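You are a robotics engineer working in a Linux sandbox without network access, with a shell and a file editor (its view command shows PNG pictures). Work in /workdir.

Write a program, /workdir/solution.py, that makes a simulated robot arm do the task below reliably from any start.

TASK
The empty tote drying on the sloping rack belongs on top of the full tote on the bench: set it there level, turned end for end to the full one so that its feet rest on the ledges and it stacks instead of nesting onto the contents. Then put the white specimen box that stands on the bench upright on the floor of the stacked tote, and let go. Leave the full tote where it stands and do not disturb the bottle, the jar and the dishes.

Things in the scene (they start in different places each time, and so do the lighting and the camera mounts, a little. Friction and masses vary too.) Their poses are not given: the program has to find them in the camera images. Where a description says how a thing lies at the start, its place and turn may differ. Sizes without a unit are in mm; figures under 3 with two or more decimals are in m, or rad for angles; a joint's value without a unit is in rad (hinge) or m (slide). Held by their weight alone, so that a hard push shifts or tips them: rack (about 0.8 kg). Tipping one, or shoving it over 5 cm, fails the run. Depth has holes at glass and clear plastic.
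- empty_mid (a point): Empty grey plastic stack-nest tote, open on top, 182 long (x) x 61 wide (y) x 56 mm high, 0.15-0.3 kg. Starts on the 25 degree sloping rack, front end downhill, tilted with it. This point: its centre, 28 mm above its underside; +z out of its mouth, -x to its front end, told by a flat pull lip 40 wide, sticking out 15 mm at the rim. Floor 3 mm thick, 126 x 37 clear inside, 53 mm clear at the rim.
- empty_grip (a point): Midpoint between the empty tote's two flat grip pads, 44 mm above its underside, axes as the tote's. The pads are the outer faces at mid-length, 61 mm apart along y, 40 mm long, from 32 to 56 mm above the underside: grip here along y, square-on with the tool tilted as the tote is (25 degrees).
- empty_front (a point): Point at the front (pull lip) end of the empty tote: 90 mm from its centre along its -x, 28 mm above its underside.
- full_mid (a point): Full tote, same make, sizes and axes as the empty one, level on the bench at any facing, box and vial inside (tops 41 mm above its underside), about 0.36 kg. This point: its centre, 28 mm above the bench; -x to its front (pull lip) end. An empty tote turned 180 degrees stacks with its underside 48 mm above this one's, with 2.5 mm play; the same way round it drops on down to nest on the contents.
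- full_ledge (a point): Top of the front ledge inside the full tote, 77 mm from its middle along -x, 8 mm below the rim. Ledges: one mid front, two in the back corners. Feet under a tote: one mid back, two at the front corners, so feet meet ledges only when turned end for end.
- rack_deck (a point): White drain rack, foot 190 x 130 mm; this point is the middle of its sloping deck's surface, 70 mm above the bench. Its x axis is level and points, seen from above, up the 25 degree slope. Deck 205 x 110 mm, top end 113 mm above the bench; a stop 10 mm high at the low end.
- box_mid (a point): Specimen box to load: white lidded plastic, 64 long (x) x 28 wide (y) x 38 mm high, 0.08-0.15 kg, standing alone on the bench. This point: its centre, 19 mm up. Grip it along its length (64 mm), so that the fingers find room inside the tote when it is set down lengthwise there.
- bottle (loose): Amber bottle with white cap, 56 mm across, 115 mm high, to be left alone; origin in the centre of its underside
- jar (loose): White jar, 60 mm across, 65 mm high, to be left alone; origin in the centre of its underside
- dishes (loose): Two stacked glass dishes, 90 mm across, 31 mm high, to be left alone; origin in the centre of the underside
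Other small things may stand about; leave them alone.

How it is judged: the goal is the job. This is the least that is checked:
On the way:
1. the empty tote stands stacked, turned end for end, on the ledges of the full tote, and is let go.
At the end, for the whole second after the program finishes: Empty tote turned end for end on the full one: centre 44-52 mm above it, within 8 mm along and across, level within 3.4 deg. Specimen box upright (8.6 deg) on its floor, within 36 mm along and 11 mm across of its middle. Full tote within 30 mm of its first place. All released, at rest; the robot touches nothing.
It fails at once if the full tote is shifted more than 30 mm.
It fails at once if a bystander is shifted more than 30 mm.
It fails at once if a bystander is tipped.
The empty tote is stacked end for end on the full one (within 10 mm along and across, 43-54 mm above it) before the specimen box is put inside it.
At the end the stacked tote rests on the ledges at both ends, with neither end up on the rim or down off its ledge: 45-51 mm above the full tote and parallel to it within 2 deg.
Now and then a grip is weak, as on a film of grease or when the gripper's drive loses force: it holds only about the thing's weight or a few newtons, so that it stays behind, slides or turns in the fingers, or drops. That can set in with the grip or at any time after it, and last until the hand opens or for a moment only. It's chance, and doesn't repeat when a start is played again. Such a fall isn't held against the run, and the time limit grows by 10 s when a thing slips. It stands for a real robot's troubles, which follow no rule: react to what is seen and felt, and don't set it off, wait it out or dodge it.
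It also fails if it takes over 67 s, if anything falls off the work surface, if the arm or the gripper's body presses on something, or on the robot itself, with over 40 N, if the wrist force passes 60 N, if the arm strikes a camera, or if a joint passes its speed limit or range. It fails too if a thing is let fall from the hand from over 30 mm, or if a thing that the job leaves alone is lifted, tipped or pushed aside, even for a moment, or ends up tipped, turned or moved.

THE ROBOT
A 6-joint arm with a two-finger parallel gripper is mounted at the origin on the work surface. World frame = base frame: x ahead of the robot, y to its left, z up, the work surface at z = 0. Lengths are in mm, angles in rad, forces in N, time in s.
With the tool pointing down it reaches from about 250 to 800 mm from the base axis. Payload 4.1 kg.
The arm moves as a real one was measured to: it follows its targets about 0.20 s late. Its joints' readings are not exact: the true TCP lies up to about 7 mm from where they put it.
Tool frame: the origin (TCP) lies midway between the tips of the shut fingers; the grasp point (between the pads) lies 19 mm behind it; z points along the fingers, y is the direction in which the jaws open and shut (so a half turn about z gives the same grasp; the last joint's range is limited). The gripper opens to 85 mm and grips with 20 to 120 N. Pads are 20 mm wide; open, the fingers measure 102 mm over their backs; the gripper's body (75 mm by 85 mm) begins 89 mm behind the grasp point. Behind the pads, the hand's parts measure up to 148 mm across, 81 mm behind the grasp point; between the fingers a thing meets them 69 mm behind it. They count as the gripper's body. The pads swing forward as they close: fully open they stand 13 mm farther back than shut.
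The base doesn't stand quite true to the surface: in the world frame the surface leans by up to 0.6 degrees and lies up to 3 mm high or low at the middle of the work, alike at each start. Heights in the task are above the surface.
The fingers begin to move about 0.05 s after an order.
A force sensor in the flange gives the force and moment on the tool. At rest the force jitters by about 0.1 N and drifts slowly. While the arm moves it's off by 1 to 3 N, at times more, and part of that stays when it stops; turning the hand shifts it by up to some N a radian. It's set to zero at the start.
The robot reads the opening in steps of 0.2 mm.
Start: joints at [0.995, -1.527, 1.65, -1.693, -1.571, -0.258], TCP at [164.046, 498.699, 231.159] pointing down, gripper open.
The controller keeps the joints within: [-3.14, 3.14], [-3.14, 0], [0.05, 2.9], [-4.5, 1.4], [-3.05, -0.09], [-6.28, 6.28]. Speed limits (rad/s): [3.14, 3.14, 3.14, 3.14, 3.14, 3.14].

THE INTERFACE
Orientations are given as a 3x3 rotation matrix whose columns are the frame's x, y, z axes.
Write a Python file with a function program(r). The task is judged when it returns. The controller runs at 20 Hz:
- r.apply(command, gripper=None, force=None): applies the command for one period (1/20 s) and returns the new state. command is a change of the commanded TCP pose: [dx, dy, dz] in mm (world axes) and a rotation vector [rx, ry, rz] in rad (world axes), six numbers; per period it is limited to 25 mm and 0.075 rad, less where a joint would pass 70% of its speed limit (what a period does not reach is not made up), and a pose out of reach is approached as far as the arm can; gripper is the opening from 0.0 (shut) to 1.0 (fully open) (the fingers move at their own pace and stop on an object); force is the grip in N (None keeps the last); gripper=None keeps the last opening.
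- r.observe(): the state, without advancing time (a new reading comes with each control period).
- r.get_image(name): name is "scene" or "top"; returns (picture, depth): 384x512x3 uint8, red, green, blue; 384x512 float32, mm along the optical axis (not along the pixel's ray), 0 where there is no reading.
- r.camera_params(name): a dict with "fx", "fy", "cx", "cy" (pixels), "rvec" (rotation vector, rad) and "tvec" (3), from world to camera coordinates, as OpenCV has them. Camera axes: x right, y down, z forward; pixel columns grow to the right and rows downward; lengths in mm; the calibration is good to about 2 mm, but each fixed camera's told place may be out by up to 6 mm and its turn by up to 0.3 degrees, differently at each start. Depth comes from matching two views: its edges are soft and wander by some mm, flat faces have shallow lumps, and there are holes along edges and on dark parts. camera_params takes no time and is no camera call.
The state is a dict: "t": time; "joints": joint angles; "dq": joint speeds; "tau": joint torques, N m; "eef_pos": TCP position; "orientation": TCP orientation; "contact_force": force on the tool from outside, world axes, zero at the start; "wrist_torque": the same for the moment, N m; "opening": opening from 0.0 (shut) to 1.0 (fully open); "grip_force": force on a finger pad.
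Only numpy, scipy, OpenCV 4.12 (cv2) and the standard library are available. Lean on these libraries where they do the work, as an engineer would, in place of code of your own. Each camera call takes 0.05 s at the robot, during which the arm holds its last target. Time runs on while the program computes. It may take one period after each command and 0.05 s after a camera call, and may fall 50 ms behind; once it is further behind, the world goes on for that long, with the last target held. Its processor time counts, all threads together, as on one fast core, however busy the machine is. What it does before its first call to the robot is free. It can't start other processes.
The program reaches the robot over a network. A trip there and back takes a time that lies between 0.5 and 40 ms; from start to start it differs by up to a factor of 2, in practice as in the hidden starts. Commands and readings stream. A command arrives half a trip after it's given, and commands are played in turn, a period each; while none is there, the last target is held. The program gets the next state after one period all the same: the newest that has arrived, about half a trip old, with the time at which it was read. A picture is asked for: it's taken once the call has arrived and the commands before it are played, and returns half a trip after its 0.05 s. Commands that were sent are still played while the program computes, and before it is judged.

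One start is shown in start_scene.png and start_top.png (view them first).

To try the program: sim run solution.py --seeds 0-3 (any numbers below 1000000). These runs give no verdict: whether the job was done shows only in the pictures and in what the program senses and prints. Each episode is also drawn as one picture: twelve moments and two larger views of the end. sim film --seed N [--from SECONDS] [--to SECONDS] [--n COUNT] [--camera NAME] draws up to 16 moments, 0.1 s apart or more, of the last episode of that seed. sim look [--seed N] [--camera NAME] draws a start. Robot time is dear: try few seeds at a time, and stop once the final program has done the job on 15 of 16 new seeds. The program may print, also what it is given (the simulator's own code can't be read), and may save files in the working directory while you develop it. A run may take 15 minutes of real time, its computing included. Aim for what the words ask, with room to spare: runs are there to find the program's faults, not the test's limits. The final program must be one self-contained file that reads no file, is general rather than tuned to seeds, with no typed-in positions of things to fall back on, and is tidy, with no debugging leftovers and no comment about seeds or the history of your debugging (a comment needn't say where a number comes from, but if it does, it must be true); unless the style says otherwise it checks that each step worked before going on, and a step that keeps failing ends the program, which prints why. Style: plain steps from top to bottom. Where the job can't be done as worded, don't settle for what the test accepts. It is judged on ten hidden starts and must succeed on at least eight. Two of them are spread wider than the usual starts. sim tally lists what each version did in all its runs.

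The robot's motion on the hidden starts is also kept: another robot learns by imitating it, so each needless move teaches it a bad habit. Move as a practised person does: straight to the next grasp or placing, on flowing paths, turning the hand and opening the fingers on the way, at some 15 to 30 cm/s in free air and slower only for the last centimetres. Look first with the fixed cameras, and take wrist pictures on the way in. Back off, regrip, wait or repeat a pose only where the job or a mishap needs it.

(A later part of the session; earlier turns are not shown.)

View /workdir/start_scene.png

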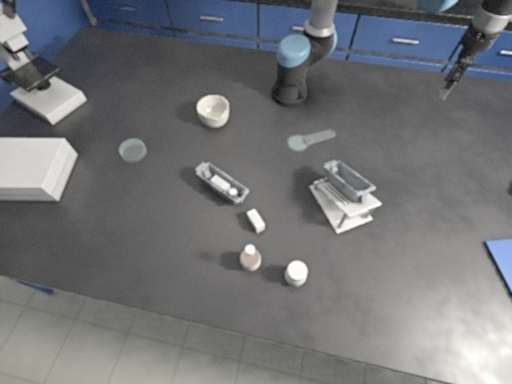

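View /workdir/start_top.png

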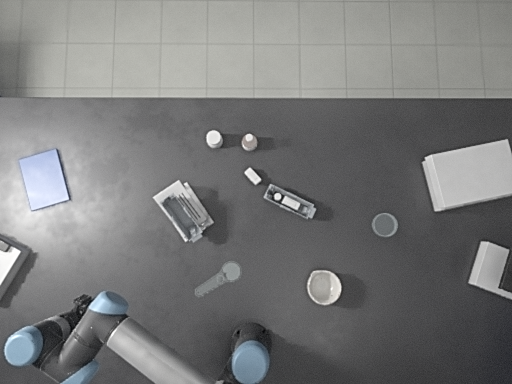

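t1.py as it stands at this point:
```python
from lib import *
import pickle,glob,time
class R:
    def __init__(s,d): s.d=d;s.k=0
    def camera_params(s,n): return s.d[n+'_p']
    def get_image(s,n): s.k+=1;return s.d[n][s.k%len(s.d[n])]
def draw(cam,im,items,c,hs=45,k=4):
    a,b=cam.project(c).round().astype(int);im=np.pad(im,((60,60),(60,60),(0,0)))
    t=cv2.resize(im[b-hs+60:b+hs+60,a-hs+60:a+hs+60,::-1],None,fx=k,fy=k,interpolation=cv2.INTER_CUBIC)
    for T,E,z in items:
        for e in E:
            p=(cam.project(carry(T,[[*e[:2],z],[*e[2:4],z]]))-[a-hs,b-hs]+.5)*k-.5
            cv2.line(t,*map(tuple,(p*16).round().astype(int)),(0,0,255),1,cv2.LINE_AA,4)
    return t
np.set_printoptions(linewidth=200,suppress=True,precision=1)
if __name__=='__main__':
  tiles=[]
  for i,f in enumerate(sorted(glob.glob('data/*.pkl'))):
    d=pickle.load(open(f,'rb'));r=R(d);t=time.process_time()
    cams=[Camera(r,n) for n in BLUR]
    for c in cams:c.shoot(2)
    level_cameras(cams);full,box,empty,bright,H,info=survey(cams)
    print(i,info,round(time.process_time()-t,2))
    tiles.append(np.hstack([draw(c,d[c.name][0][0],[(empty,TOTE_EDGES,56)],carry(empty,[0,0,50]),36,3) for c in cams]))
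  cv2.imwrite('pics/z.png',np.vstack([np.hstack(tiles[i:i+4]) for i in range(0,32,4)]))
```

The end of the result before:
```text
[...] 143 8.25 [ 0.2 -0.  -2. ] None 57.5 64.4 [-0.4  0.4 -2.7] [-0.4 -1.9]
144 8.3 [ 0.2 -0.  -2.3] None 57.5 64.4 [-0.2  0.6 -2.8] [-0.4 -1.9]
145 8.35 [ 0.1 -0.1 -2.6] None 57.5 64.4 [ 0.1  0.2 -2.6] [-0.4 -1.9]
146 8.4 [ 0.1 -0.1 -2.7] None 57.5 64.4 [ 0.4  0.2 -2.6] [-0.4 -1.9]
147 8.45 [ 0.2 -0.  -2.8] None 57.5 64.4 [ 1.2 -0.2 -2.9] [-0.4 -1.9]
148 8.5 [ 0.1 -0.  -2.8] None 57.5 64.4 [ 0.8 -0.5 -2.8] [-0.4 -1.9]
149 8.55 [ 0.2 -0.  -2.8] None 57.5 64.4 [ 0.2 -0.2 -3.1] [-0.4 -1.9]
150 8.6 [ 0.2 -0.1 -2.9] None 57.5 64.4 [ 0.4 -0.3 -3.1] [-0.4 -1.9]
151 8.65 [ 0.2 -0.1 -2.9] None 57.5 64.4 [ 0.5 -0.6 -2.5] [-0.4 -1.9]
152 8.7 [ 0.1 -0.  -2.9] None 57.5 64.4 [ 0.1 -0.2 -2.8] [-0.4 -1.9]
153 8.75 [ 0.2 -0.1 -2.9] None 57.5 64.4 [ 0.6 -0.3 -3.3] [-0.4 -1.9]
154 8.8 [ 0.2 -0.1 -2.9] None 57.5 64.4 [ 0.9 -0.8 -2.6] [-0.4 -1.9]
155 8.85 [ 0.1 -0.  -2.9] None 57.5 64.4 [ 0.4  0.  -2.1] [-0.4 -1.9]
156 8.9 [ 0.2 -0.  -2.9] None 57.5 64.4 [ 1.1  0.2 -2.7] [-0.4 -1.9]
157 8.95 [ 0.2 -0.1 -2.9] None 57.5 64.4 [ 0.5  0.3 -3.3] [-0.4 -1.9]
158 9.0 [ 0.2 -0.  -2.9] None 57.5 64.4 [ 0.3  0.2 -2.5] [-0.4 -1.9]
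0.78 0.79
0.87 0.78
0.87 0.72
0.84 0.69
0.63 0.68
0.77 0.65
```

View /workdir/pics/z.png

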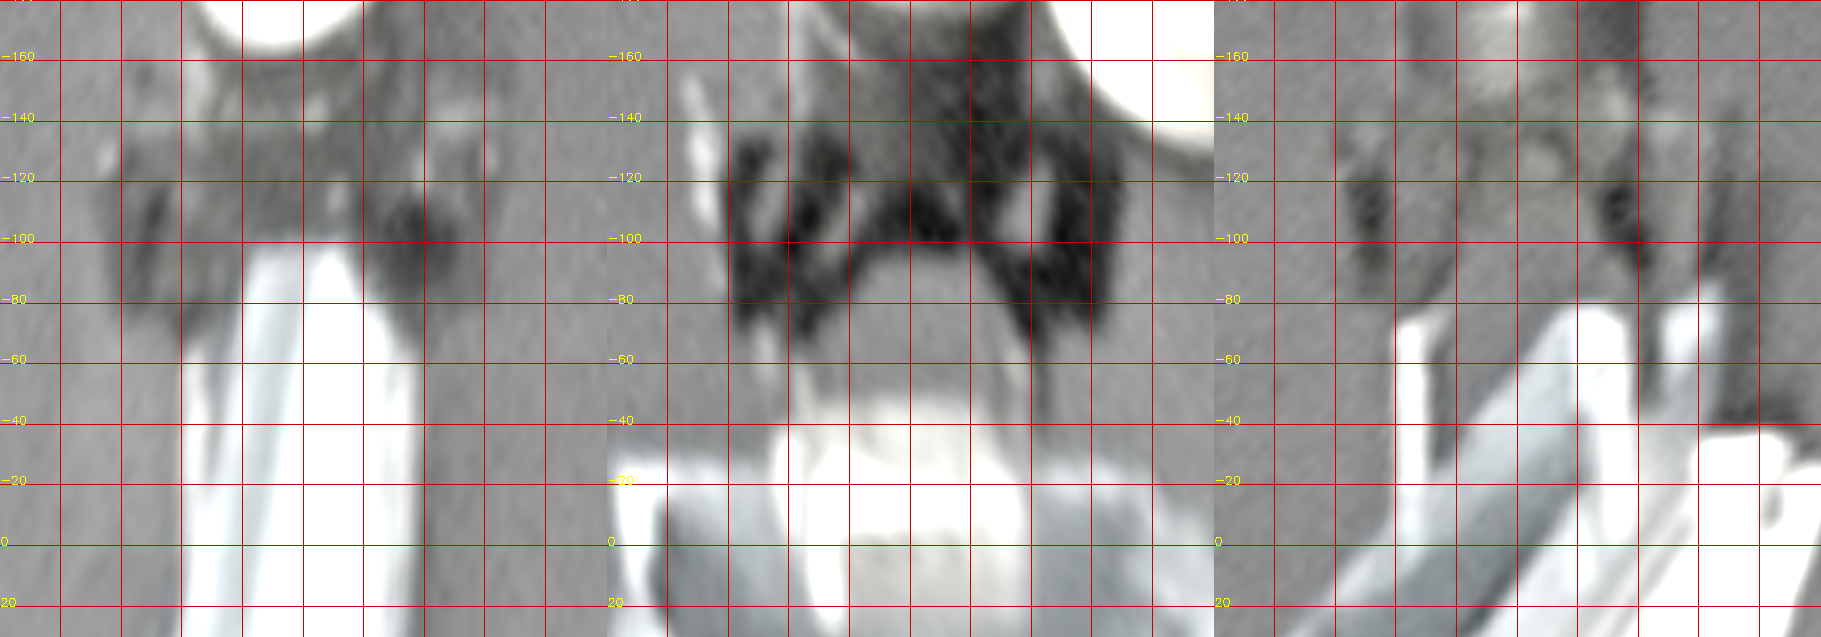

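```bash
cd /workdir; cat > t6.py <<'E'
from t1 import *
out=[];tiles=[]
for i,f in enumerate(sorted(glob.glob('data/*.pkl'))):
    d=pickle.load(open(f,'rb'));r=R(d)
    cams=[Camera(r,n) for n in BLUR]
    for c in cams:c.shoot(2)
    level_cameras(cams);full,box,empty,bright,H,info=survey(cams)
    x,y=np.mgrid[-91:106.1,-30:31];m=(x<=91)|(abs(y)<=20);P=carry(inv(box)@full,np.c_[x[m],y[m],x[m]*0])
    def dist(P,a,b): return np.hypot((abs(P[:,0])-a).clip(0),(abs(P[:,1])-b).clip(0)).min()
    ij=np.argwhere(H>70);Q=carry(inv(box),np.c_[ij*CELL+CORNER,ij[:,0]*0])
    out.append([i,dist(P,70,19),dist(P,42,38),dist(Q,70,19),np.hypot(*box[:2,3]),np.hypot(*full[:2,3]),*info[[0,1,2,7,8,9,14]],abs(info[3]-info[4]),info[5]])
out=np.array(out);print(out[np.argsort(out[:,1])][:10]);print(out[np.argsort(out[:,3])][:5]);print(out.min(0),out.max(0),sep='\n')
E
OPENBLAS_NUM_THREADS=1 python3 t6.py
```

```text
[[ 22.    0.    4.8  47.  555.9 568.6  13.2   4.7  11.4   1.9   2.   -2.3   0.2   0.7   4.4]
 [ 44.    0.    0.  196.  430.3 578.8  11.2   5.4  14.1   2.2   3.5  -9.1  -4.1   0.7   4.7]
 [ 68.    0.   21.6 315.9 474.4 465.6  13.3   5.9  22.4   2.6   0.7  -3.9   2.3   0.7   4.4]
 [ 35.    4.    8.9 236.5 436.1 526.2  11.1   6.5  12.8   2.2   2.4  -7.6   1.8   0.7   4.7]
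 [ 61.   11.2  38.5  42.8 653.2 540.8  12.2   7.5  13.3   3.    2.5  -9.   -1.1   1.1   3.8]
 [  5.   27.6  55.6 193.5 594.  539.1  12.6   5.5  14.5   2.9   8.3  -5.6  -5.8   1.    3.9]
 [ 66.   31.3  45.8 222.8 430.3 594.7  13.2   4.5  15.    2.9   4.   -3.8   1.8   0.9   4.8]
 [  6.   33.2  30.1 250.3 501.5 600.8  13.4   5.7  18.5   3.2  -0.8  -0.2   4.    0.6   4.5]
 [  8.   40.7  21.7 164.  588.7 473.   12.7   5.8  15.    3.1  -0.3  -4.1  -3.7   0.9   4.4]
 [ 70.   44.8  34.2 328.6 500.5 525.5  12.2   5.3  20.4   2.9   0.   -2.   -4.3   1.2   4.2]]
[[ 57.  266.3 279.3  14.  586.7 677.8  13.8   5.1  12.1   2.5  -3.8  -1.1   1.2   0.7   4.9]
 [ 61.   11.2  38.5  42.8 653.2 540.8  12.2   7.5  13.3   3.    2.5  -9.   -1.1   1.1   3.8]
 [ 22.    0.    4.8  47.  555.9 568.6  13.2   4.7  11.4   1.9   2.   -2.3   0.2   0.7   4.4]
 [ 34.  174.3 155.5  79.  611.6 443.   11.4   4.4  16.    2.7   3.2  -7.4   2.7   0.7   4.7]
 [ 78.   72.5  75.3  82.2 477.6 491.6  12.7   3.5  14.5   3.1   4.5  -2.9   0.5   1.2   4.4]]
[  0.    0.    0.   14.  430.3 443.   10.7   3.5  11.4   1.9  -5.8 -23.5 -12.    0.    3.5]
[ 79.  314.6 340.1 438.1 695.2 685.5  14.    9.2  24.6   3.3  11.4   1.2   5.6   1.2   5.2]
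```

```bash
cd /workdir; cat > solution.py <<'E'
"""Stack the empty tote end for end on the full one, then stand the specimen box in it.

Poses are 4x4 matrices in the bench frame (the world frame levelled to the bench), in mm.
A thing's own frame lies in the middle of its underside, with the axes given in the task.
"""
import cv2
import numpy as np
from numpy.lib.stride_tricks import sliding_window_view
from numpy.linalg import inv, norm
from scipy.ndimage import uniform_filter1d
from scipy.spatial.transform import Rotation
from scipy.special import ndtr

cv2.setNumThreads(1)


class Failure(Exception):
    """A step that could not be made to work."""


# ---------------------------------------------------------------- poses and sizes

def pose(place=(0, 0, 0), rotvec=(0, 0, 0)):
    T = np.eye(4)
    T[:3, :3] = Rotation.from_rotvec(rotvec).as_matrix()
    T[:3, 3] = place
    return T


def transform(T, points):
    return np.asarray(points, float) @ T[:3, :3].T + T[:3, 3]


def raised(T, height):
    return pose((0, 0, height)) @ T


def at_height(T, height):
    return raised(T, height - T[2, 3])


def yaw(T):
    return np.arctan2(T[1, 0], T[0, 0])


def wrap(angle):
    return (angle + np.pi) % (2 * np.pi) - np.pi


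UP = np.array([0.0, 0.0, 1.0])
HALF_TURN = pose(rotvec=(0, 0, np.pi))
DOWN = pose(rotvec=(np.pi, 0, 0))

SLOPE, DECK = np.radians(25), 70.0
RIM, FLOOR, STACKED, BOX_TOP = 56.0, 3.0, 48.0, 38.0
TOTE_WIDTH, BOX_LENGTH = 61.0, 64.0

# The TCP in the gripped thing's frame. At these openings the pads' middle is 25 mm behind it.
TOTE_GRIP = pose((0, 0, 44 - 25)) @ DOWN
BOX_GRIP = pose((0, 0, 7), (0, 0, np.pi / 2)) @ DOWN
OPEN, BOX_OPEN = 85.0, 82.0
TOTE_FORCE, BOX_FORCE = 60.0, 35.0

FAST, NEAR, CREEP = 280.0, 90.0, 16.0    # mm/s
TURN_RATE = 1.3                          # rad/s
CRUISE = 138.0                           # a carried thing's underside clears bottle and rack
HOVER = 26.0                             # the held tote is measured this far above its seat
TRIES = 4


# ---------------------------------------------------------------- cameras

WORK_MIDDLE = np.array([500.0, 0.0, 0.0])
BLUR = {"top": 0.65, "scene": 0.92}      # pixels


class Camera:
    def __init__(self, r, name):
        p = r.camera_params(name)
        self.r, self.name = r, name
        self.focal, self.centre = np.array([p["fx"], p["fy"]]), np.array([p["cx"], p["cy"]])
        self.R = Rotation.from_rotvec(p["rvec"]).as_matrix()
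        self.origin = -self.R.T @ p["tvec"]
        self.depth_scale = 1.0
        v, u = np.mgrid[:384, :512]
        self.rays = np.dstack([(np.dstack([u, v]) - self.centre) / self.focal, np.ones(u.shape)])

    def shoot(self, frames=1):
        """Keep the mean depth, and the mean brightness with sharpening and gamma undone."""
        pictures, depths = zip(*[self.r.get_image(self.name) for _ in range(frames)])
        depth = np.sum(depths, 0) / np.count_nonzero(depths, 0).clip(1)
        self.depth = (self.depth_scale * depth).astype(np.float32)
        grey = soft = cv2.cvtColor(np.mean(pictures, 0, np.float32), cv2.COLOR_RGB2GRAY)
        for _ in range(5):
            soft = (grey + cv2.GaussianBlur(soft, (0, 0), 1.2)) / 2
        self.light = 200 * cv2.pow(soft / 200, 2.2)

    def project(self, points):
        local = (points - self.origin) @ self.R.T
        return local[..., :2] / local[..., 2:] * self.focal + self.centre

    def depth_beyond(self, points):
        """How much farther than a 2-D array of points the camera sees; NaN at holes."""
        seen = cv2.remap(self.depth, self.project(points).astype(np.float32), None, cv2.INTER_NEAREST)
        return np.where(seen > 0, seen - (points - self.origin) @ self.R[2], np.nan)

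    def cloud(self, stride=1):
        depth = self.depth[::stride, ::stride]
        return (self.rays[::stride, ::stride] * depth[..., None])[depth > 0] @ self.R + self.origin

    def bench_plane(self):
        """The bench's normal, and the camera's height above it."""
        P = self.cloud(3) - WORK_MIDDLE
        P = P[(abs(P) < [350, 500, 30]).all(1)]
        A, keep = np.c_[P[:, :2], np.ones(len(P))], slice(None)
        for _ in range(4):
            a, b, c = plane = np.linalg.lstsq(A[keep], P[keep, 2], rcond=None)[0]
            error = P[:, 2] - A @ plane
            keep = abs(error) < 2.5 * error[keep].std()
        normal = np.array([-a, -b, 1]) / norm([a, b, 1])
        return normal, (self.origin - WORK_MIDDLE - c * UP) @ normal


def look(cams, frames=1):
    for cam in cams:
        cam.shoot(frames)


def level_cameras(cams):
    """Correct the cameras so that each sees the bench at z = 0; return the bench frame."""
    planes = [cam.bench_plane() for cam in cams]
    lean = np.cross(UP, np.mean([normal for normal, _ in planes], 0))
    bench = pose(WORK_MIDDLE, lean) @ pose(-WORK_MIDDLE)
    for cam, (normal, height) in zip(cams, planes):
        cam.R = cam.R @ Rotation.from_rotvec(np.cross(UP, normal)).as_matrix()
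        cam.origin = transform(inv(bench), cam.origin)
        # The height error is shared between the camera's place and the scale of its depth.
        cam.origin[2] += 0.4 * (height - cam.origin[2])
        cam.depth_scale = cam.origin[2] / height
        cam.depth *= cam.depth_scale
    return bench


# ---------------------------------------------------------------- rough poses from a height map

CELL = 5.0
CELLS = np.moveaxis(np.mgrid[150:900:CELL, -620:630:CELL, 0:1], 0, -1)[:, :, 0]


def height_map(cams):
    """Heights of the bench's cells, and where the top camera has no reading (glass)."""
    maps = []
    for cam in cams:
        P = cam.cloud()
        ij = np.round((P - CELLS[0, 0])[:, :2] / CELL).astype(int)
        keep = ((ij >= 0) & (ij < CELLS.shape[:2])).all(1) & (P[:, 2] < 200)
        H = np.full(CELLS.shape[:2], -1e3)
        np.maximum.at(H, tuple(ij[keep].T), P[keep, 2])
        H = np.where(H > -1e3, H, cv2.dilate(H, np.ones((3, 3))))
        maps.append(np.where(H > -1e3, H, np.nan))
    top, scene = maps
    H = np.where(top > 60, top, np.fmin(top, scene))
    return np.nan_to_num(H).clip(0).astype(np.float32), np.isnan(top)


def cells_in(T):
    """The cells' x and y in the frame of T."""
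    return np.moveaxis(transform(inv(T), CELLS + T[2, 3] * UP), -1, 0)[:2]


def patch(x, y, x0, x1, half_width):
    return (x > x0) & (x < x1) & (abs(y) < half_width)


# Each shape gives a thing's heights as the soft depth shows them, and the area to compare.
def full_shape(x, y):
    return 36.0 * patch(x, y, -97, 97, 30), patch(x, y, -110, 110, 44)


def box_shape(x, y):
    return 35.0 * patch(x, y, -32, 32, 14), patch(x, y, -46, 46, 28)


def racked_shape(x, y):
    tote = patch(x, y, -105, 70, 30)
    deck = (DECK + np.tan(SLOPE) * x) * (tote | patch(x, y, -90, 93, 55))
    return deck + tote * np.where(patch(x, y, -75, 55, 18), 12, 36), patch(x, y, -95, 90, 38)


def match(H, shape, radius, turn):
    """The place and turn at which a shape fits the height map best."""
    u, v = np.mgrid[-radius:radius + 1:CELL, -radius:radius + 1:CELL]
    found = []
    for a in np.arange(0, turn, np.radians(10)):
        h, w = shape(u * np.cos(a) + v * np.sin(a), v * np.cos(a) - u * np.sin(a))
        h, w = cv2.GaussianBlur(h, (0, 0), 0.8), w / w.sum()
        error = cv2.filter2D(H * H, -1, w) - 2 * cv2.filter2D(H, -1, w * h) + (w * h * h).sum()
        found.append((error.min(), error.argmin(), a))
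    _, cell, a = min(found)
    return pose(CELLS.reshape(-1, 3)[cell], (0, 0, a))


# ---------------------------------------------------------------- exact poses from edges

def mirrored(rows):
    edges = np.array(rows, float)
    return np.vstack([edges, edges * [1, -1, 1, -1, 1, -1, 1]])


# Pieces of a top face's outline: x0, y0, x1, y1, outward x and y, width of the face behind it.
TOTE_EDGES = mirrored(
    [(a, 29.5, b, 29.5, 0, 1, 3) for a, b in ((-84, -64), (-64, -44), (-44, -24), (24, 47), (47, 70))]
    + [(-17, 30.5, 0, 30.5, 0, 1, 5.5), (0, 30.5, 17, 30.5, 0, 1, 5.5), (72, 29.5, 86, 29.5, 0, 1, 5),
       (91, 0, 91, 8, 1, 0, 3), (91, 13, 91, 24, 1, 0, 7),
       (-106, 0, -106, 8, -1, 0, 18), (-106, 8, -106, 15, -1, 0, 18), (-102, 20, -96, 20, 0, 1, 40)])
BOX_EDGES = mirrored([(a, 14, a + 17, 14, 0, 1, 28) for a in (-25.5, -8.5, 8.5)]
                     + [(32, 0, 32, 9, 1, 0, 64), (-32, 0, -32, 9, -1, 0, 64)])
STEP, WINDOW, REACH = 0.2, 11, 35        # pixels a step; half window and search reach in steps
GOOD_FIT = 2.0


def nudge(d):
    """A small change of pose: mm along and hundredths of a radian about each axis."""
    return pose(d[:3], d[3:] / 100)


def edge_scores(cam, T, edges):
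    """For each visible edge: its score at each sideways step, and its steps per nudge of T."""
    along = np.linspace(0.06, 0.94, 8)[:, None]
    P = edges[:, None, 0:2] * (1 - along) + edges[:, None, 2:4] * along
    P = np.dstack([P, np.zeros(P.shape[:2])])
    middle = P.mean(1)
    pixels, middle_pixels = cam.project(transform(T, P)), cam.project(transform(T, middle))
    normal = (pixels[:, -1] - pixels[:, 0])[:, ::-1] * [1, -1]
    normal /= norm(normal, axis=1, keepdims=True)

    def shift(moved, points):
        return ((cam.project(transform(moved, points)) - middle_pixels) * normal).sum(1)

    scale = shift(T, middle + np.c_[edges[:, 4:6], np.zeros(len(edges))])
    normal *= np.sign(scale)[:, None]
    width, thin = edges[:, 6:] * abs(scale)[:, None], edges[:, 6:] < 10
    d = np.arange(-REACH - WINDOW, REACH + WINDOW + 1) * STEP - thin * width / 2
    samples = (pixels[:, :, None] + (d[..., None] * normal[:, None])[:, None]).astype(np.float32)
    profile = cv2.remap(cam.light, samples.reshape(-1, d.shape[1], 2), None, cv2.INTER_CUBIC)
    seen = sliding_window_view(profile.reshape(len(edges), 8, -1).mean(1), 2 * WINDOW + 1, axis=1)

    # Explain each window as three blurred bands: outside, the top face, and inside.
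    d = d[:, REACH:-REACH]
    outside, inside = ndtr(d / BLUR[cam.name]), ndtr((-d - width) / BLUR[cam.name])
    bands = np.stack([outside, 1 - outside - inside, inside], 1)
    levels = seen @ np.linalg.pinv(bands, 1e-3)
    misfit = ((seen - levels @ bands) ** 2).mean(-1)
    scores = np.log((seen.var(-1) + 25) / (misfit + 25)).clip(0)
    scores *= levels[..., 1] > np.maximum(levels[..., 0], levels[..., 2] * thin)

    visible = (cam.depth_beyond(transform(T, P)) < -45).mean(1) < 0.3
    rates = np.stack([shift(T @ nudge(e), middle) for e in np.eye(6)], 1) / STEP
    return scores[visible], rates[visible]


def floor_scores(cam, T):
    """The same for the height of an empty tote's floor; T is the frame of its rim."""
    x, y = np.mgrid[-54:54:3.0, -11:11.1:2.75].reshape(2, 4, -1)
    P = np.dstack([x, y, np.full(x.shape, FLOOR - RIM)])
    ray = transform(inv(T), cam.origin) - P
    mouth = P - ray * P[..., 2:] / ray[..., 2:]
    height = -cam.depth_beyond(transform(T, P)) * ray[..., 2] / (-ray @ T[:3, :3].T @ cam.R[2])
    usable = (abs(mouth[..., :2]) < [76, 19]).all(-1) & (abs(height) < 20)
    parts = np.flatnonzero(usable.sum(1) >= 15)
    heights = np.array([np.median(height[k, usable[k]]) for k in parts]).reshape(-1, 1)
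    steps_per_mm = 1.5
    scores = 5 / (1 + ((np.arange(-REACH, REACH + 1) / steps_per_mm - heights) / 4) ** 2)
    rates = np.array([(0, 0, 1, 0, -x[k].mean() / 100, 0) for k in parts]).reshape(-1, 6)
    return scores, rates * steps_per_mm


def fit(cams, T, edges, top, span, floor=False):
    """The pose within a span of nudges of T that fits the pictures best, and its mean score."""
    T = T @ pose((0, 0, top))
    tables = [edge_scores(cam, T, edges) for cam in cams]
    if floor:
        tables.append(floor_scores(cams[1], T))
    scores, rates = (np.vstack(part) for part in zip(*tables))
    span, rows = np.array(span, float)[:, None], np.arange(len(scores))[:, None]
    random = np.random.default_rng(0)
    tries = random.uniform(-1, 1, (6, 2500)) * span
    for generation in range(9):
        share, step = np.modf(np.clip(rates @ tries + REACH, 0, 2 * REACH - 1e-6))
        step = step.astype(int)
        total = (scores[rows, step] * (1 - share) + scores[rows, step + 1] * share).sum(0)
        best = tries[:, np.argsort(-total)[:20]]
        scatter = random.normal(size=(6, 300)) * 2 * 0.68 ** generation
        tries = np.c_[best, np.repeat(best, 15, 1) + scatter].clip(-span, span)
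    return T @ nudge(best[:, 0]) @ pose((0, 0, -top)), total.max() / max(len(scores), 10)


def best_of(fits):
    return max(fits, key=lambda found: found[1])


def fit_empty(cams, T, *spans):
    for span in spans:
        T, score = fit(cams, T, TOTE_EDGES, RIM, span, floor=True)
    return T, score


def trusted(found, what):
    T, score = found
    if score < GOOD_FIT:
        raise Failure(f"cannot make out {what} (fit {score:.1f})")
    return T


def find_full_tote(cams, H):
    """Find the full tote and its front end, and shift the cameras until they agree on it."""
    rough = match(H, full_shape, 120, np.pi)
    full, _ = best_of(fit(cams[:1], T @ pose((7, 0, 0)), TOTE_EDGES, RIM, (16, 16, 0, 0, 0, 12))
                      for T in (rough, rough @ HALF_TURN))
    views = []
    for cam in cams:
        T, _ = fit([cam], full, TOTE_EDGES, RIM, (16, 16, 0, 0, 0, 3))
        views.append(trusted(fit([cam], T, TOTE_EDGES, RIM, (3, 3, 0, 0, 0, 2)), "the full tote"))
    full = views[0].copy()
    full[:3, 3] = np.mean([T[:3, 3] for T in views], 0)
    for cam, T in zip(cams, views):
        cam.origin += full[:3, 3] - T[:3, 3]
    return full


def find_box(cams, H):
    T, _ = fit(cams[:1], match(H, box_shape, 55, np.pi), BOX_EDGES, BOX_TOP, (12, 12, 0, 0, 0, 16))
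    return trusted(fit(cams[:1], T, BOX_EDGES, BOX_TOP, (3, 3, 0, 0, 0, 6)), "the specimen box")


def find_racked_tote(cams, H):
    def on_deck(T):
        return pose(T[:3, 3], (0, 0, yaw(T))) @ pose(rotvec=(0, -SLOPE, 0))

    rough = on_deck(at_height(match(H, racked_shape, 120, 2 * np.pi), DECK))
    T, _ = best_of(fit_empty(cams, rough @ pose((0, y, 0)), (18, 14, 4, 0, 0, 18)) for y in (-15, 0, 15))
    T, score = fit_empty(cams, on_deck(T), (10, 6, 8, 0, 0, 5), (3, 3, 3, 0, 0, 2))
    return on_deck(T), score


def find_held_tote(cams, expected):
    """The tote in the fingers. It counts as turned in them only if that fits clearly better."""
    square = fit_empty(cams, expected, (16, 14, 16, 0, 0, 2), (5, 3, 5, 0, 0, 1), (2, 2, 2, 0, 0, 1))
    turned = fit_empty(cams, square[0], (8, 3, 8, 0, 12, 1), (3, 2, 3, 0, 4, 1))
    if turned[1] < 2.6:
        pads = pose((0, 0, 44))
        starts = [expected @ pads @ pose((0, 0, -6), (0, a, 0)) @ inv(pads) for a in np.arange(-0.9, 0.91, 0.15)]
        T, _ = best_of(fit_empty(cams, T, (16, 12, 14, 0, 9, 2)) for T in starts)
        turned = best_of([turned, fit_empty(cams, T, (8, 4, 8, 0, 6, 1), (3, 2, 3, 0, 3, 1))])
    pitch = abs((inv(expected) @ turned[0])[2, 0])
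    return turned if pitch > 0.03 and turned[1] > square[1] + 0.12 else square


def rim_error(tote, seat):
    """The largest height by which a corner of the tote's rim is off its stacked height."""
    corners = [(x, y, RIM) for x in (-88, 88) for y in (-28, 28)]
    return abs(transform(inv(seat) @ tote, corners)[:, 2] - RIM).max()


# ---------------------------------------------------------------- arm

PERIOD = 0.05


def to_coordinates(T):
    """A hand pose as place, tilt from straight down (x, y) and turn about the vertical."""
    axis = -T[:3, 2]
    tilt = np.cross(UP, axis) / np.sinc(np.arccos(min(axis[2], 1)) / np.pi)
    return np.r_[T[:3, 3], tilt[:2], yaw(pose(rotvec=-tilt) @ T)]


def from_coordinates(c):
    return pose(c[:3], (c[3], c[4], 0)) @ pose(rotvec=(0, 0, c[5])) @ DOWN


class Arm:
    def __init__(self, r, bench):
        self.r, self.bench, self.state = r, bench, r.observe()
        self.target = self.start = self.pose()
        self.opening, self.grip_force = OPEN, TOTE_FORCE

    def pose(self):
        T = pose(self.state["eef_pos"])
        T[:3, :3] = self.state["orientation"]
        return inv(self.bench) @ T

    def gap(self):
        return OPEN * self.state["opening"]

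    def push(self):
        """Upward force on the hand."""
        return self.state["contact_force"][2]

    def send(self, T):
        turn = Rotation.from_matrix(T[:3, :3] @ self.target[:3, :3].T).as_rotvec()
        command = np.array([T[:3, 3] - self.target[:3, 3], turn]) @ self.bench[:3, :3].T
        self.state = self.r.apply(command.ravel(), self.opening / OPEN, self.grip_force)
        self.target = T

    def settle(self, within=0.5):
        for _ in range(10):
            if norm((self.pose() - self.target)[:3, 3]) < within and abs(self.state["dq"]).max() < 0.04 * within:
                break
            self.send(self.target)

    def move(self, *legs, until=lambda: False):
        """Flow through (pose, speed) legs, rounding the corners. True if `until` cut it short."""
        knots = np.array([to_coordinates(T) for T in [self.target] + [T for T, _ in legs]])
        knots[:, 5] = np.unwrap(knots[:, 5])
        steps = np.diff(knots, axis=0)
        times = np.r_[0, np.cumsum(np.maximum(norm(steps[:, :3], axis=1) / [speed for _, speed in legs],
                                              norm(steps[:, 3:], axis=1) / TURN_RATE))]
        ticks = np.arange(-3, times[-1] / PERIOD + 4) * PERIOD
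        path = np.array([np.interp(ticks, times, column) for column in knots.T]).T
        for width in (5, 3):
            path = uniform_filter1d(path, width, axis=0, mode="nearest")
        for c in path[1:]:
            self.send(from_coordinates(c))
            if until():
                return True
        return False

    def halt(self):
        """Stop where the hand is, dropping the way by which it lags its target."""
        self.move((self.target, NEAR))

    def touches(self, goal, threshold):
        """A test for move(): the upward force has jumped while the hand is near its goal."""
        recent = [self.push()]

        def test():
            recent.append(self.push())
            return norm((self.pose() - goal)[:3, 3]) < 70 and recent[-1] - np.median(recent[-12:]) > threshold
        return test

    def lower(self, *legs, threshold=4.0):
        """Move until something is touched. Returns the hand's pose then, or None if nothing was."""
        touched = self.touches(legs[-1][0], threshold)
        if not self.move(*legs, until=touched):
            return None
        contact = self.pose()
        self.send(raised(contact, 1.0))
        self.send(raised(contact, 0.3))
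        return contact

    def grip(self, width, force):
        """Close gently on a thing of this width; True if it is there and firmly held."""
        self.grip_force = force
        while self.opening > width - 8:
            self.opening -= 4.5
            self.send(self.target)
        self.opening = 0.0
        for _ in range(3):
            self.send(self.target)
        return self.holds(width) and self.state["grip_force"] > 0.5 * force

    def holds(self, width):
        return abs(self.gap() - (width - 2)) < 6

    def release(self, opening):
        self.opening = opening
        for _ in range(16):
            if self.gap() > opening - 8:
                break
            self.send(self.target)

    def handier(self, grip, *things):
        """The grip or its half turn: whichever turns the wrist less on the way through the things."""
        def cost(option):
            T, wrist, turned = self.target, self.state["joints"][5], 0.0
            for goal in (thing @ option for thing in things):
                turn = wrap(to_coordinates(goal)[5] - to_coordinates(T)[5])
                wrist += np.arctan2(goal[1, 3], goal[0, 3]) - np.arctan2(T[1, 3], T[0, 3]) - turn
                T, turned = goal, turned + abs(turn) + 10 * (abs(wrist) > 5.8)
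            return turned
        return min(grip, grip @ HALF_TURN, key=cost)


# ---------------------------------------------------------------- steps

def travel(start, end, height):
    """Legs that rise from start, cross with the TCP at a height, and arrive over end."""
    a, b = to_coordinates(start), to_coordinates(end)
    b[5] = a[5] + wrap(b[5] - a[5])
    a[2], b[2] = max(a[2], height), max(b[2], height)
    midway = (a + b) / 2
    midway[3:5] = b[3:5]
    return [(from_coordinates(c), FAST) for c in (a, midway, b)]


def reach_for(arm, hand, opening, clear):
    """Bring the open fingers down around a thing; False if they meet something on the way."""
    arm.opening = opening
    above = hand @ pose((0, 0, -65))
    legs = travel(arm.target, above, clear) if arm.target[2, 3] < clear or above[2, 3] < clear else []
    if arm.lower(*legs, (above, FAST), (hand @ pose((0, 0, -42)), 150), (hand, 70), threshold=8) is not None:
        arm.move((above, NEAR))
        return False
    arm.settle(1.5)
    return True


def pick_tote(arm, cams, tote, seat):
    grip = arm.handier(TOTE_GRIP, tote, seat)
    if not reach_for(arm, tote @ grip, OPEN, CRUISE) or not arm.grip(TOTE_WIDTH, TOTE_FORCE):
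        return None
    return grip


def seat_tote(arm, cams, seat, grip):
    """Line the held tote up by sight and lower it onto the ledges; False if it is lost."""
    for attempt in range(TRIES + 2):
        arm.settle()
        look(cams)
        if not arm.holds(TOTE_WIDTH):
            return False
        tote = trusted(find_held_tote(cams, arm.pose() @ inv(grip)), "the held tote")
        grip = inv(tote) @ arm.pose()
        hand = seat @ grip
        contact = arm.lower((raised(hand, 17), 60), (raised(hand, 12), 30), (raised(hand, -7), CREEP))
        if contact is None or (contact - hand)[2, 3] < 4:
            return True
        arm.move((raised(hand, HOVER), NEAR))
    raise Failure("the tote keeps catching on the rim")


def program(r):
    cams = [Camera(r, "top"), Camera(r, "scene")]
    look(cams, 2)
    arm = Arm(r, level_cameras(cams))
    H, holes = height_map(cams)
    full = find_full_tote(cams, H)
    box = find_box(cams, H)
    tote = trusted(find_racked_tote(cams, H), "the empty tote")
    seat = raised(full @ HALF_TURN, STACKED)

    grip = pick_tote(arm, cams, tote, seat)
    look(cams); find_held_tote(cams, tote)
    hover = raised(seat @ grip, HOVER)
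    if arm.move((raised(arm.target, 15), NEAR), *travel(arm.target, hover, CRUISE + 19), (hover, 150), until=lambda: not arm.holds(TOTE_WIDTH)):
        arm.move((arm.start, FAST)); arm.settle(); look(cams,2); print('LOST'); return
    seat_tote(arm, cams, seat, grip)
    arm.settle(); look(cams); find_held_tote(cams, seat)
    arm.release(OPEN)
    grip = arm.handier(BOX_GRIP, box)
    reach_for(arm, box @ grip, BOX_OPEN, 125)
    look(cams)
    tote, _ = fit_empty(cams, seat, (8, 8, 10, 12, 6, 4), (3, 3, 3, 4, 2, 2))
    print('stacked', (inv(seat) @ tote)[:3, 3], rim_error(tote, seat), _)
    arm.grip(BOX_LENGTH, BOX_FORCE)
    hand = raised(seat, FLOOR) @ arm.handier(BOX_GRIP, seat)
    c = arm.lower((raised(arm.target, 15), NEAR), *travel(arm.target, hand, CRUISE + 7), (raised(hand, 65), 150), (raised(hand, 20), 70), (raised(hand, -10), 20))
    print('box', c is not None and (c - hand)[2, 3], arm.gap())
    arm.release(BOX_OPEN-4)
    arm.move((raised(hand, 20), NEAR), (raised(hand, 110), 200))
    arm.move((arm.target@pose((0,0,-30)), FAST)); look(cams)
E
cat > dev.py <<'E'

np.set_printoptions(linewidth=200,suppress=True,precision=1)
_program=program
def _wrap(name,show):
    f=globals()[name]
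    def g(*a,**k):
        out=f(*a,**k)
        show(a,out);return out
    globals()[name]=g
def program(r):
    global REC
    r=REC=Rec(r);r.notes['fits']=[]
    def held(a,out):
        D=inv(a[1])@out[0];r.notes['cams']=[(c.R,c.origin,c.depth_scale) for c in a[0]]
        r.notes['fits'].append((len(r.ims)-2,a[1],out[0],len(r.log)))
        print('held t%.1f'%r.observe()['t'],D[:3,3],Rotation.from_matrix(D[:3,:3]).as_rotvec(degrees=True),round(out[1],2))
    _wrap('find_held_tote',held)
    _wrap('level_cameras',lambda a,o:r.notes.update(bench=o))
    _wrap('find_full_tote',lambda a,o:r.notes.update(full=o))
    lo=Arm.lower
    def lower(s,*l,**k):
        c=lo(s,*l,**k)
        if c is not None or not k: print('lower t%.1f'%s.state['t'],None if c is None else (c-l[-1][0])[:3,3],s.state['contact_force'],round(s.gap(),1),round(s.state['grip_force']))
        return c
    Arm.lower=lower
    try: _program(r)
    finally: r.save()
E
cat solution.py rec.py dev.py > run.py; sim run run.py --seeds 0-7 | grep -v drawn
```

```text
seed 0: ran (18.73 s, 0.64 s of it while the program computed)
  peaks (forces smoothed over 0.04 s; joint_speed as a share of its limit): {'wrist_N': 26.02, 'joint_speed': 0.35}
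  printed:
    held t4.3 [-0.5 -0.8  2. ] [0.  2.3 0.9] 2.21
    held t7.1 [-2.8 -1.1 -5.3] [-0.  -0.  -0.5] 3.04
    lower t8.4 [-0.  -0.   8.7] [ 1.  -5.8 19.1] 58.2 67
    held t8.7 [0.1 0.  2.2] [0.  0.  0.1] 3.06
    stacked [-1.1  0.3  1.7] 2.4731076262534515 3.717906915267555
    lower t15.7 [ 0.1 -0.1 10.4] [-7.2  2.4 26.8] 62.1 42
    box 0.40519760038689157 62.14355971896956
    LOG /workdir/log/38214.pkl
seed 1: ran (18.84 s, 0.69 s of it while the program computed)
  peaks (forces smoothed over 0.04 s; joint_speed as a share of its limit): {'wrist_N': 30.56, 'joint_speed': 0.57}
  printed:
    held t4.1 [ 0.9 -1.6 -0.2] [-0.  -0.   0.6] 1.78
    held t6.6 [ 2.   1.9 -2.6] [-0.  -0.  -0.4] 2.59
    lower t8.1 [ 0.3 -0.1  6.3] [-9.7 -0.1 24.5] 58.5 67
    held t8.5 [-1.2  0.1  0.3] [ 0.   0.  -0.8] 2.41
    stacked [-2.2  2.   0.6] 3.6493162903399536 3.6405883478624603
    lower t15.8 [ 0.2 -0.1 10.2] [-5.8  3.9 29.1] 62.1 41
    box 0.22325256861174836 62.14355971896956
    LOG /workdir/log/16965.pkl
seed 2: ran (19.02 s, 0.64 s of it while the program computed)
  peaks (forces smoothed over 0.04 s; joint_speed as a share of its limit): {'wrist_N': 26.46, 'joint_speed': 0.41}
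  printed:
    held t4.1 [ 0.7 -1.1 -0.4] [-0.  -0.  -0.6] 1.96
    held t7.2 [ 1.3  3.  -4.5] [ 0.  -0.   0.3] 2.75
    lower t8.7 [-0.  -0.   6.4] [-3.1  2.  17.3] 58.4 67
    held t9.0 [-0.   0.2  1.1] [0.  0.  0.1] 2.91
    stacked [0.4 1.4 0.3] 0.7047742595370678 3.127783651190273
    lower t16.0 [-0.1  0.   9.8] [-7.1  0.7 29.4] 62.1 44
    box -0.2202457243707272 62.14355971896956
    LOG /workdir/log/50782.pkl
seed 3: ran (27.01 s, 0.63 s of it while the program computed)
  peaks (forces smoothed over 0.04 s; joint_speed as a share of its limit): {'wrist_N': 22.17, 'joint_speed': 0.34}
  printed:
    held t4.1 [ 1.1 -4.1 -0. ] [-0.   0.  -0.2] 2.24
    held t6.9 [ 3.  -2.3 -2. ] [-0.  -0.  -1.5] 3.39
    lower t7.9 [ 0.1 -0.1 14.3] [ 0.5 -4.4  7.7] 58.4 66
    held t8.9 [0.2 1.6 0.4] [ 0.  -0.  -1.6] 3.13
    lower t9.9 [ 0.1 -0.1 15.7] [-3.3 -2.1 15.6] 58.4 67
    held t10.8 [-0.4 -1.7 -0.4] [-0.  -0.   1.6] 2.83
    lower t11.9 [ 0.1 -0.1 14.6] [ 0.5 -3.9  6.9] 58.4 66
    held t12.8 [ 0.1  0.5 -0.2] [ 0.  -0.  -0.4] 3.04
    lower t13.9 [ 0.1 -0.  14.6] [ 0.2 -3.7  7.3] 58.4 66
    held t14.9 [-0.1 -1.4  0.2] [-0.  -0.   1.1] 2.97
    lower t16.4 [0.1 0.  7.5] [-5.  -2.1 18.5] 58.4 67
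    held t16.6 [1.1 0.3 1.7] [ 0.   0.  -0.2] 3.01
    stacked [-0.5 -1.5  0.1] 0.480258290098746 3.8263848723565195
    lower t23.9 [ 0.  -0.  11.1] [-6.3  1.  21.3] 62.1 41
    box 1.092840200679312 62.14355971896956
    LOG /workdir/log/29676.pkl
seed 4: ran (19.68 s, 0.66 s of it while the program computed)
  peaks (forces smoothed over 0.04 s; joint_speed as a share of its limit): {'wrist_N': 12.5, 'joint_speed': 0.52}
  printed:
    held t4.3 [ 0.9 -2.8  0.5] [ 0.   0.  -0.1] 2.46
    held t7.8 [15.2  4.3 -7.5] [ 0.  -2.6 -1. ] 3.45
    lower t9.5 [ 0.1 -0.1  6.5] [ 2.6 -1.5 16.2] 58.2 66
    held t9.8 [ 0.4  0.2 -1.5] [0.  0.  0.2] 3.22
    stacked [ 1.1  1.3 -0.3] 2.9543799617494173 3.770628488124409
    lower t16.6 [ 0. -0. 10.] [7.5 4.3 1.8] 62.7 28
    box 0.010291746193693996 62.657142857142865
    LOG /workdir/log/26082.pkl
seed 5: ran (20.38 s, 0.66 s of it while the program computed)
  peaks (forces smoothed over 0.04 s; joint_speed as a share of its limit): {'wrist_N': 22.05, 'joint_speed': 0.28}
  printed:
    held t4.4 [-0.7 -7.2 -5.2] [-0.  -1.8  0.5] 2.22
    held t8.0 [ -6.6  -3.5 -10.1] [-0.   0.  -0.7] 2.85
    lower t9.6 [-0.1  0.1  5.9] [ 1.7 -0.4 15.6] 58.0 66
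    held t9.8 [-0.6  0.1 -0.3] [0.  0.  0.1] 2.63
    stacked [-0.9  0.  -0.3] 1.774785568018892 3.687910585222593
    lower t17.3 [ 0.1 -0.1 10.8] [-0.9 -3.5 22. ] 62.1 40
    box 0.8202804153113945 62.14355971896956
    LOG /workdir/log/31457.pkl
seed 6: ran (7.88 s, 0.48 s of it while the program computed)
  peaks (forces smoothed over 0.04 s; joint_speed as a share of its limit): {'wrist_N': 7.52, 'joint_speed': 0.27}
  printed:
    held t3.7 [ 0.8 -3.7  0.2] [-0. -0.  0.] 2.69
    LOST
    LOG /workdir/log/49853.pkl
seed 7: ran (19.01 s, 0.9 s of it while the program computed)
  peaks (forces smoothed over 0.04 s; joint_speed as a share of its limit): {'wrist_N': 24.93, 'joint_speed': 0.46}
  printed:
    held t4.1 [ 0.6  2.2 -0.9] [ 0.  -0.   1.1] 2.21
    held t7.6 [ 7.8  6.9 -0.6] [-0. -0.  0.] 2.57
    lower t9.2 [ 0.1 -0.   6.9] [-2.   2.2 10. ] 58.5 66
    held t9.6 [-0.  -0.1  1.3] [ 0.  0. -0.] 2.47
    stacked [ 0.3  1.5 -0.1] 1.4341270189750546 3.1481712309379115
    lower t16.0 [ 0.3 -0.1 10.9] [-3.2 -1.9 24.9] 62.1 41
    box 0.9061315733695352 62.14355971896956
    LOG /workdir/log/33462.pkl
8 run
```

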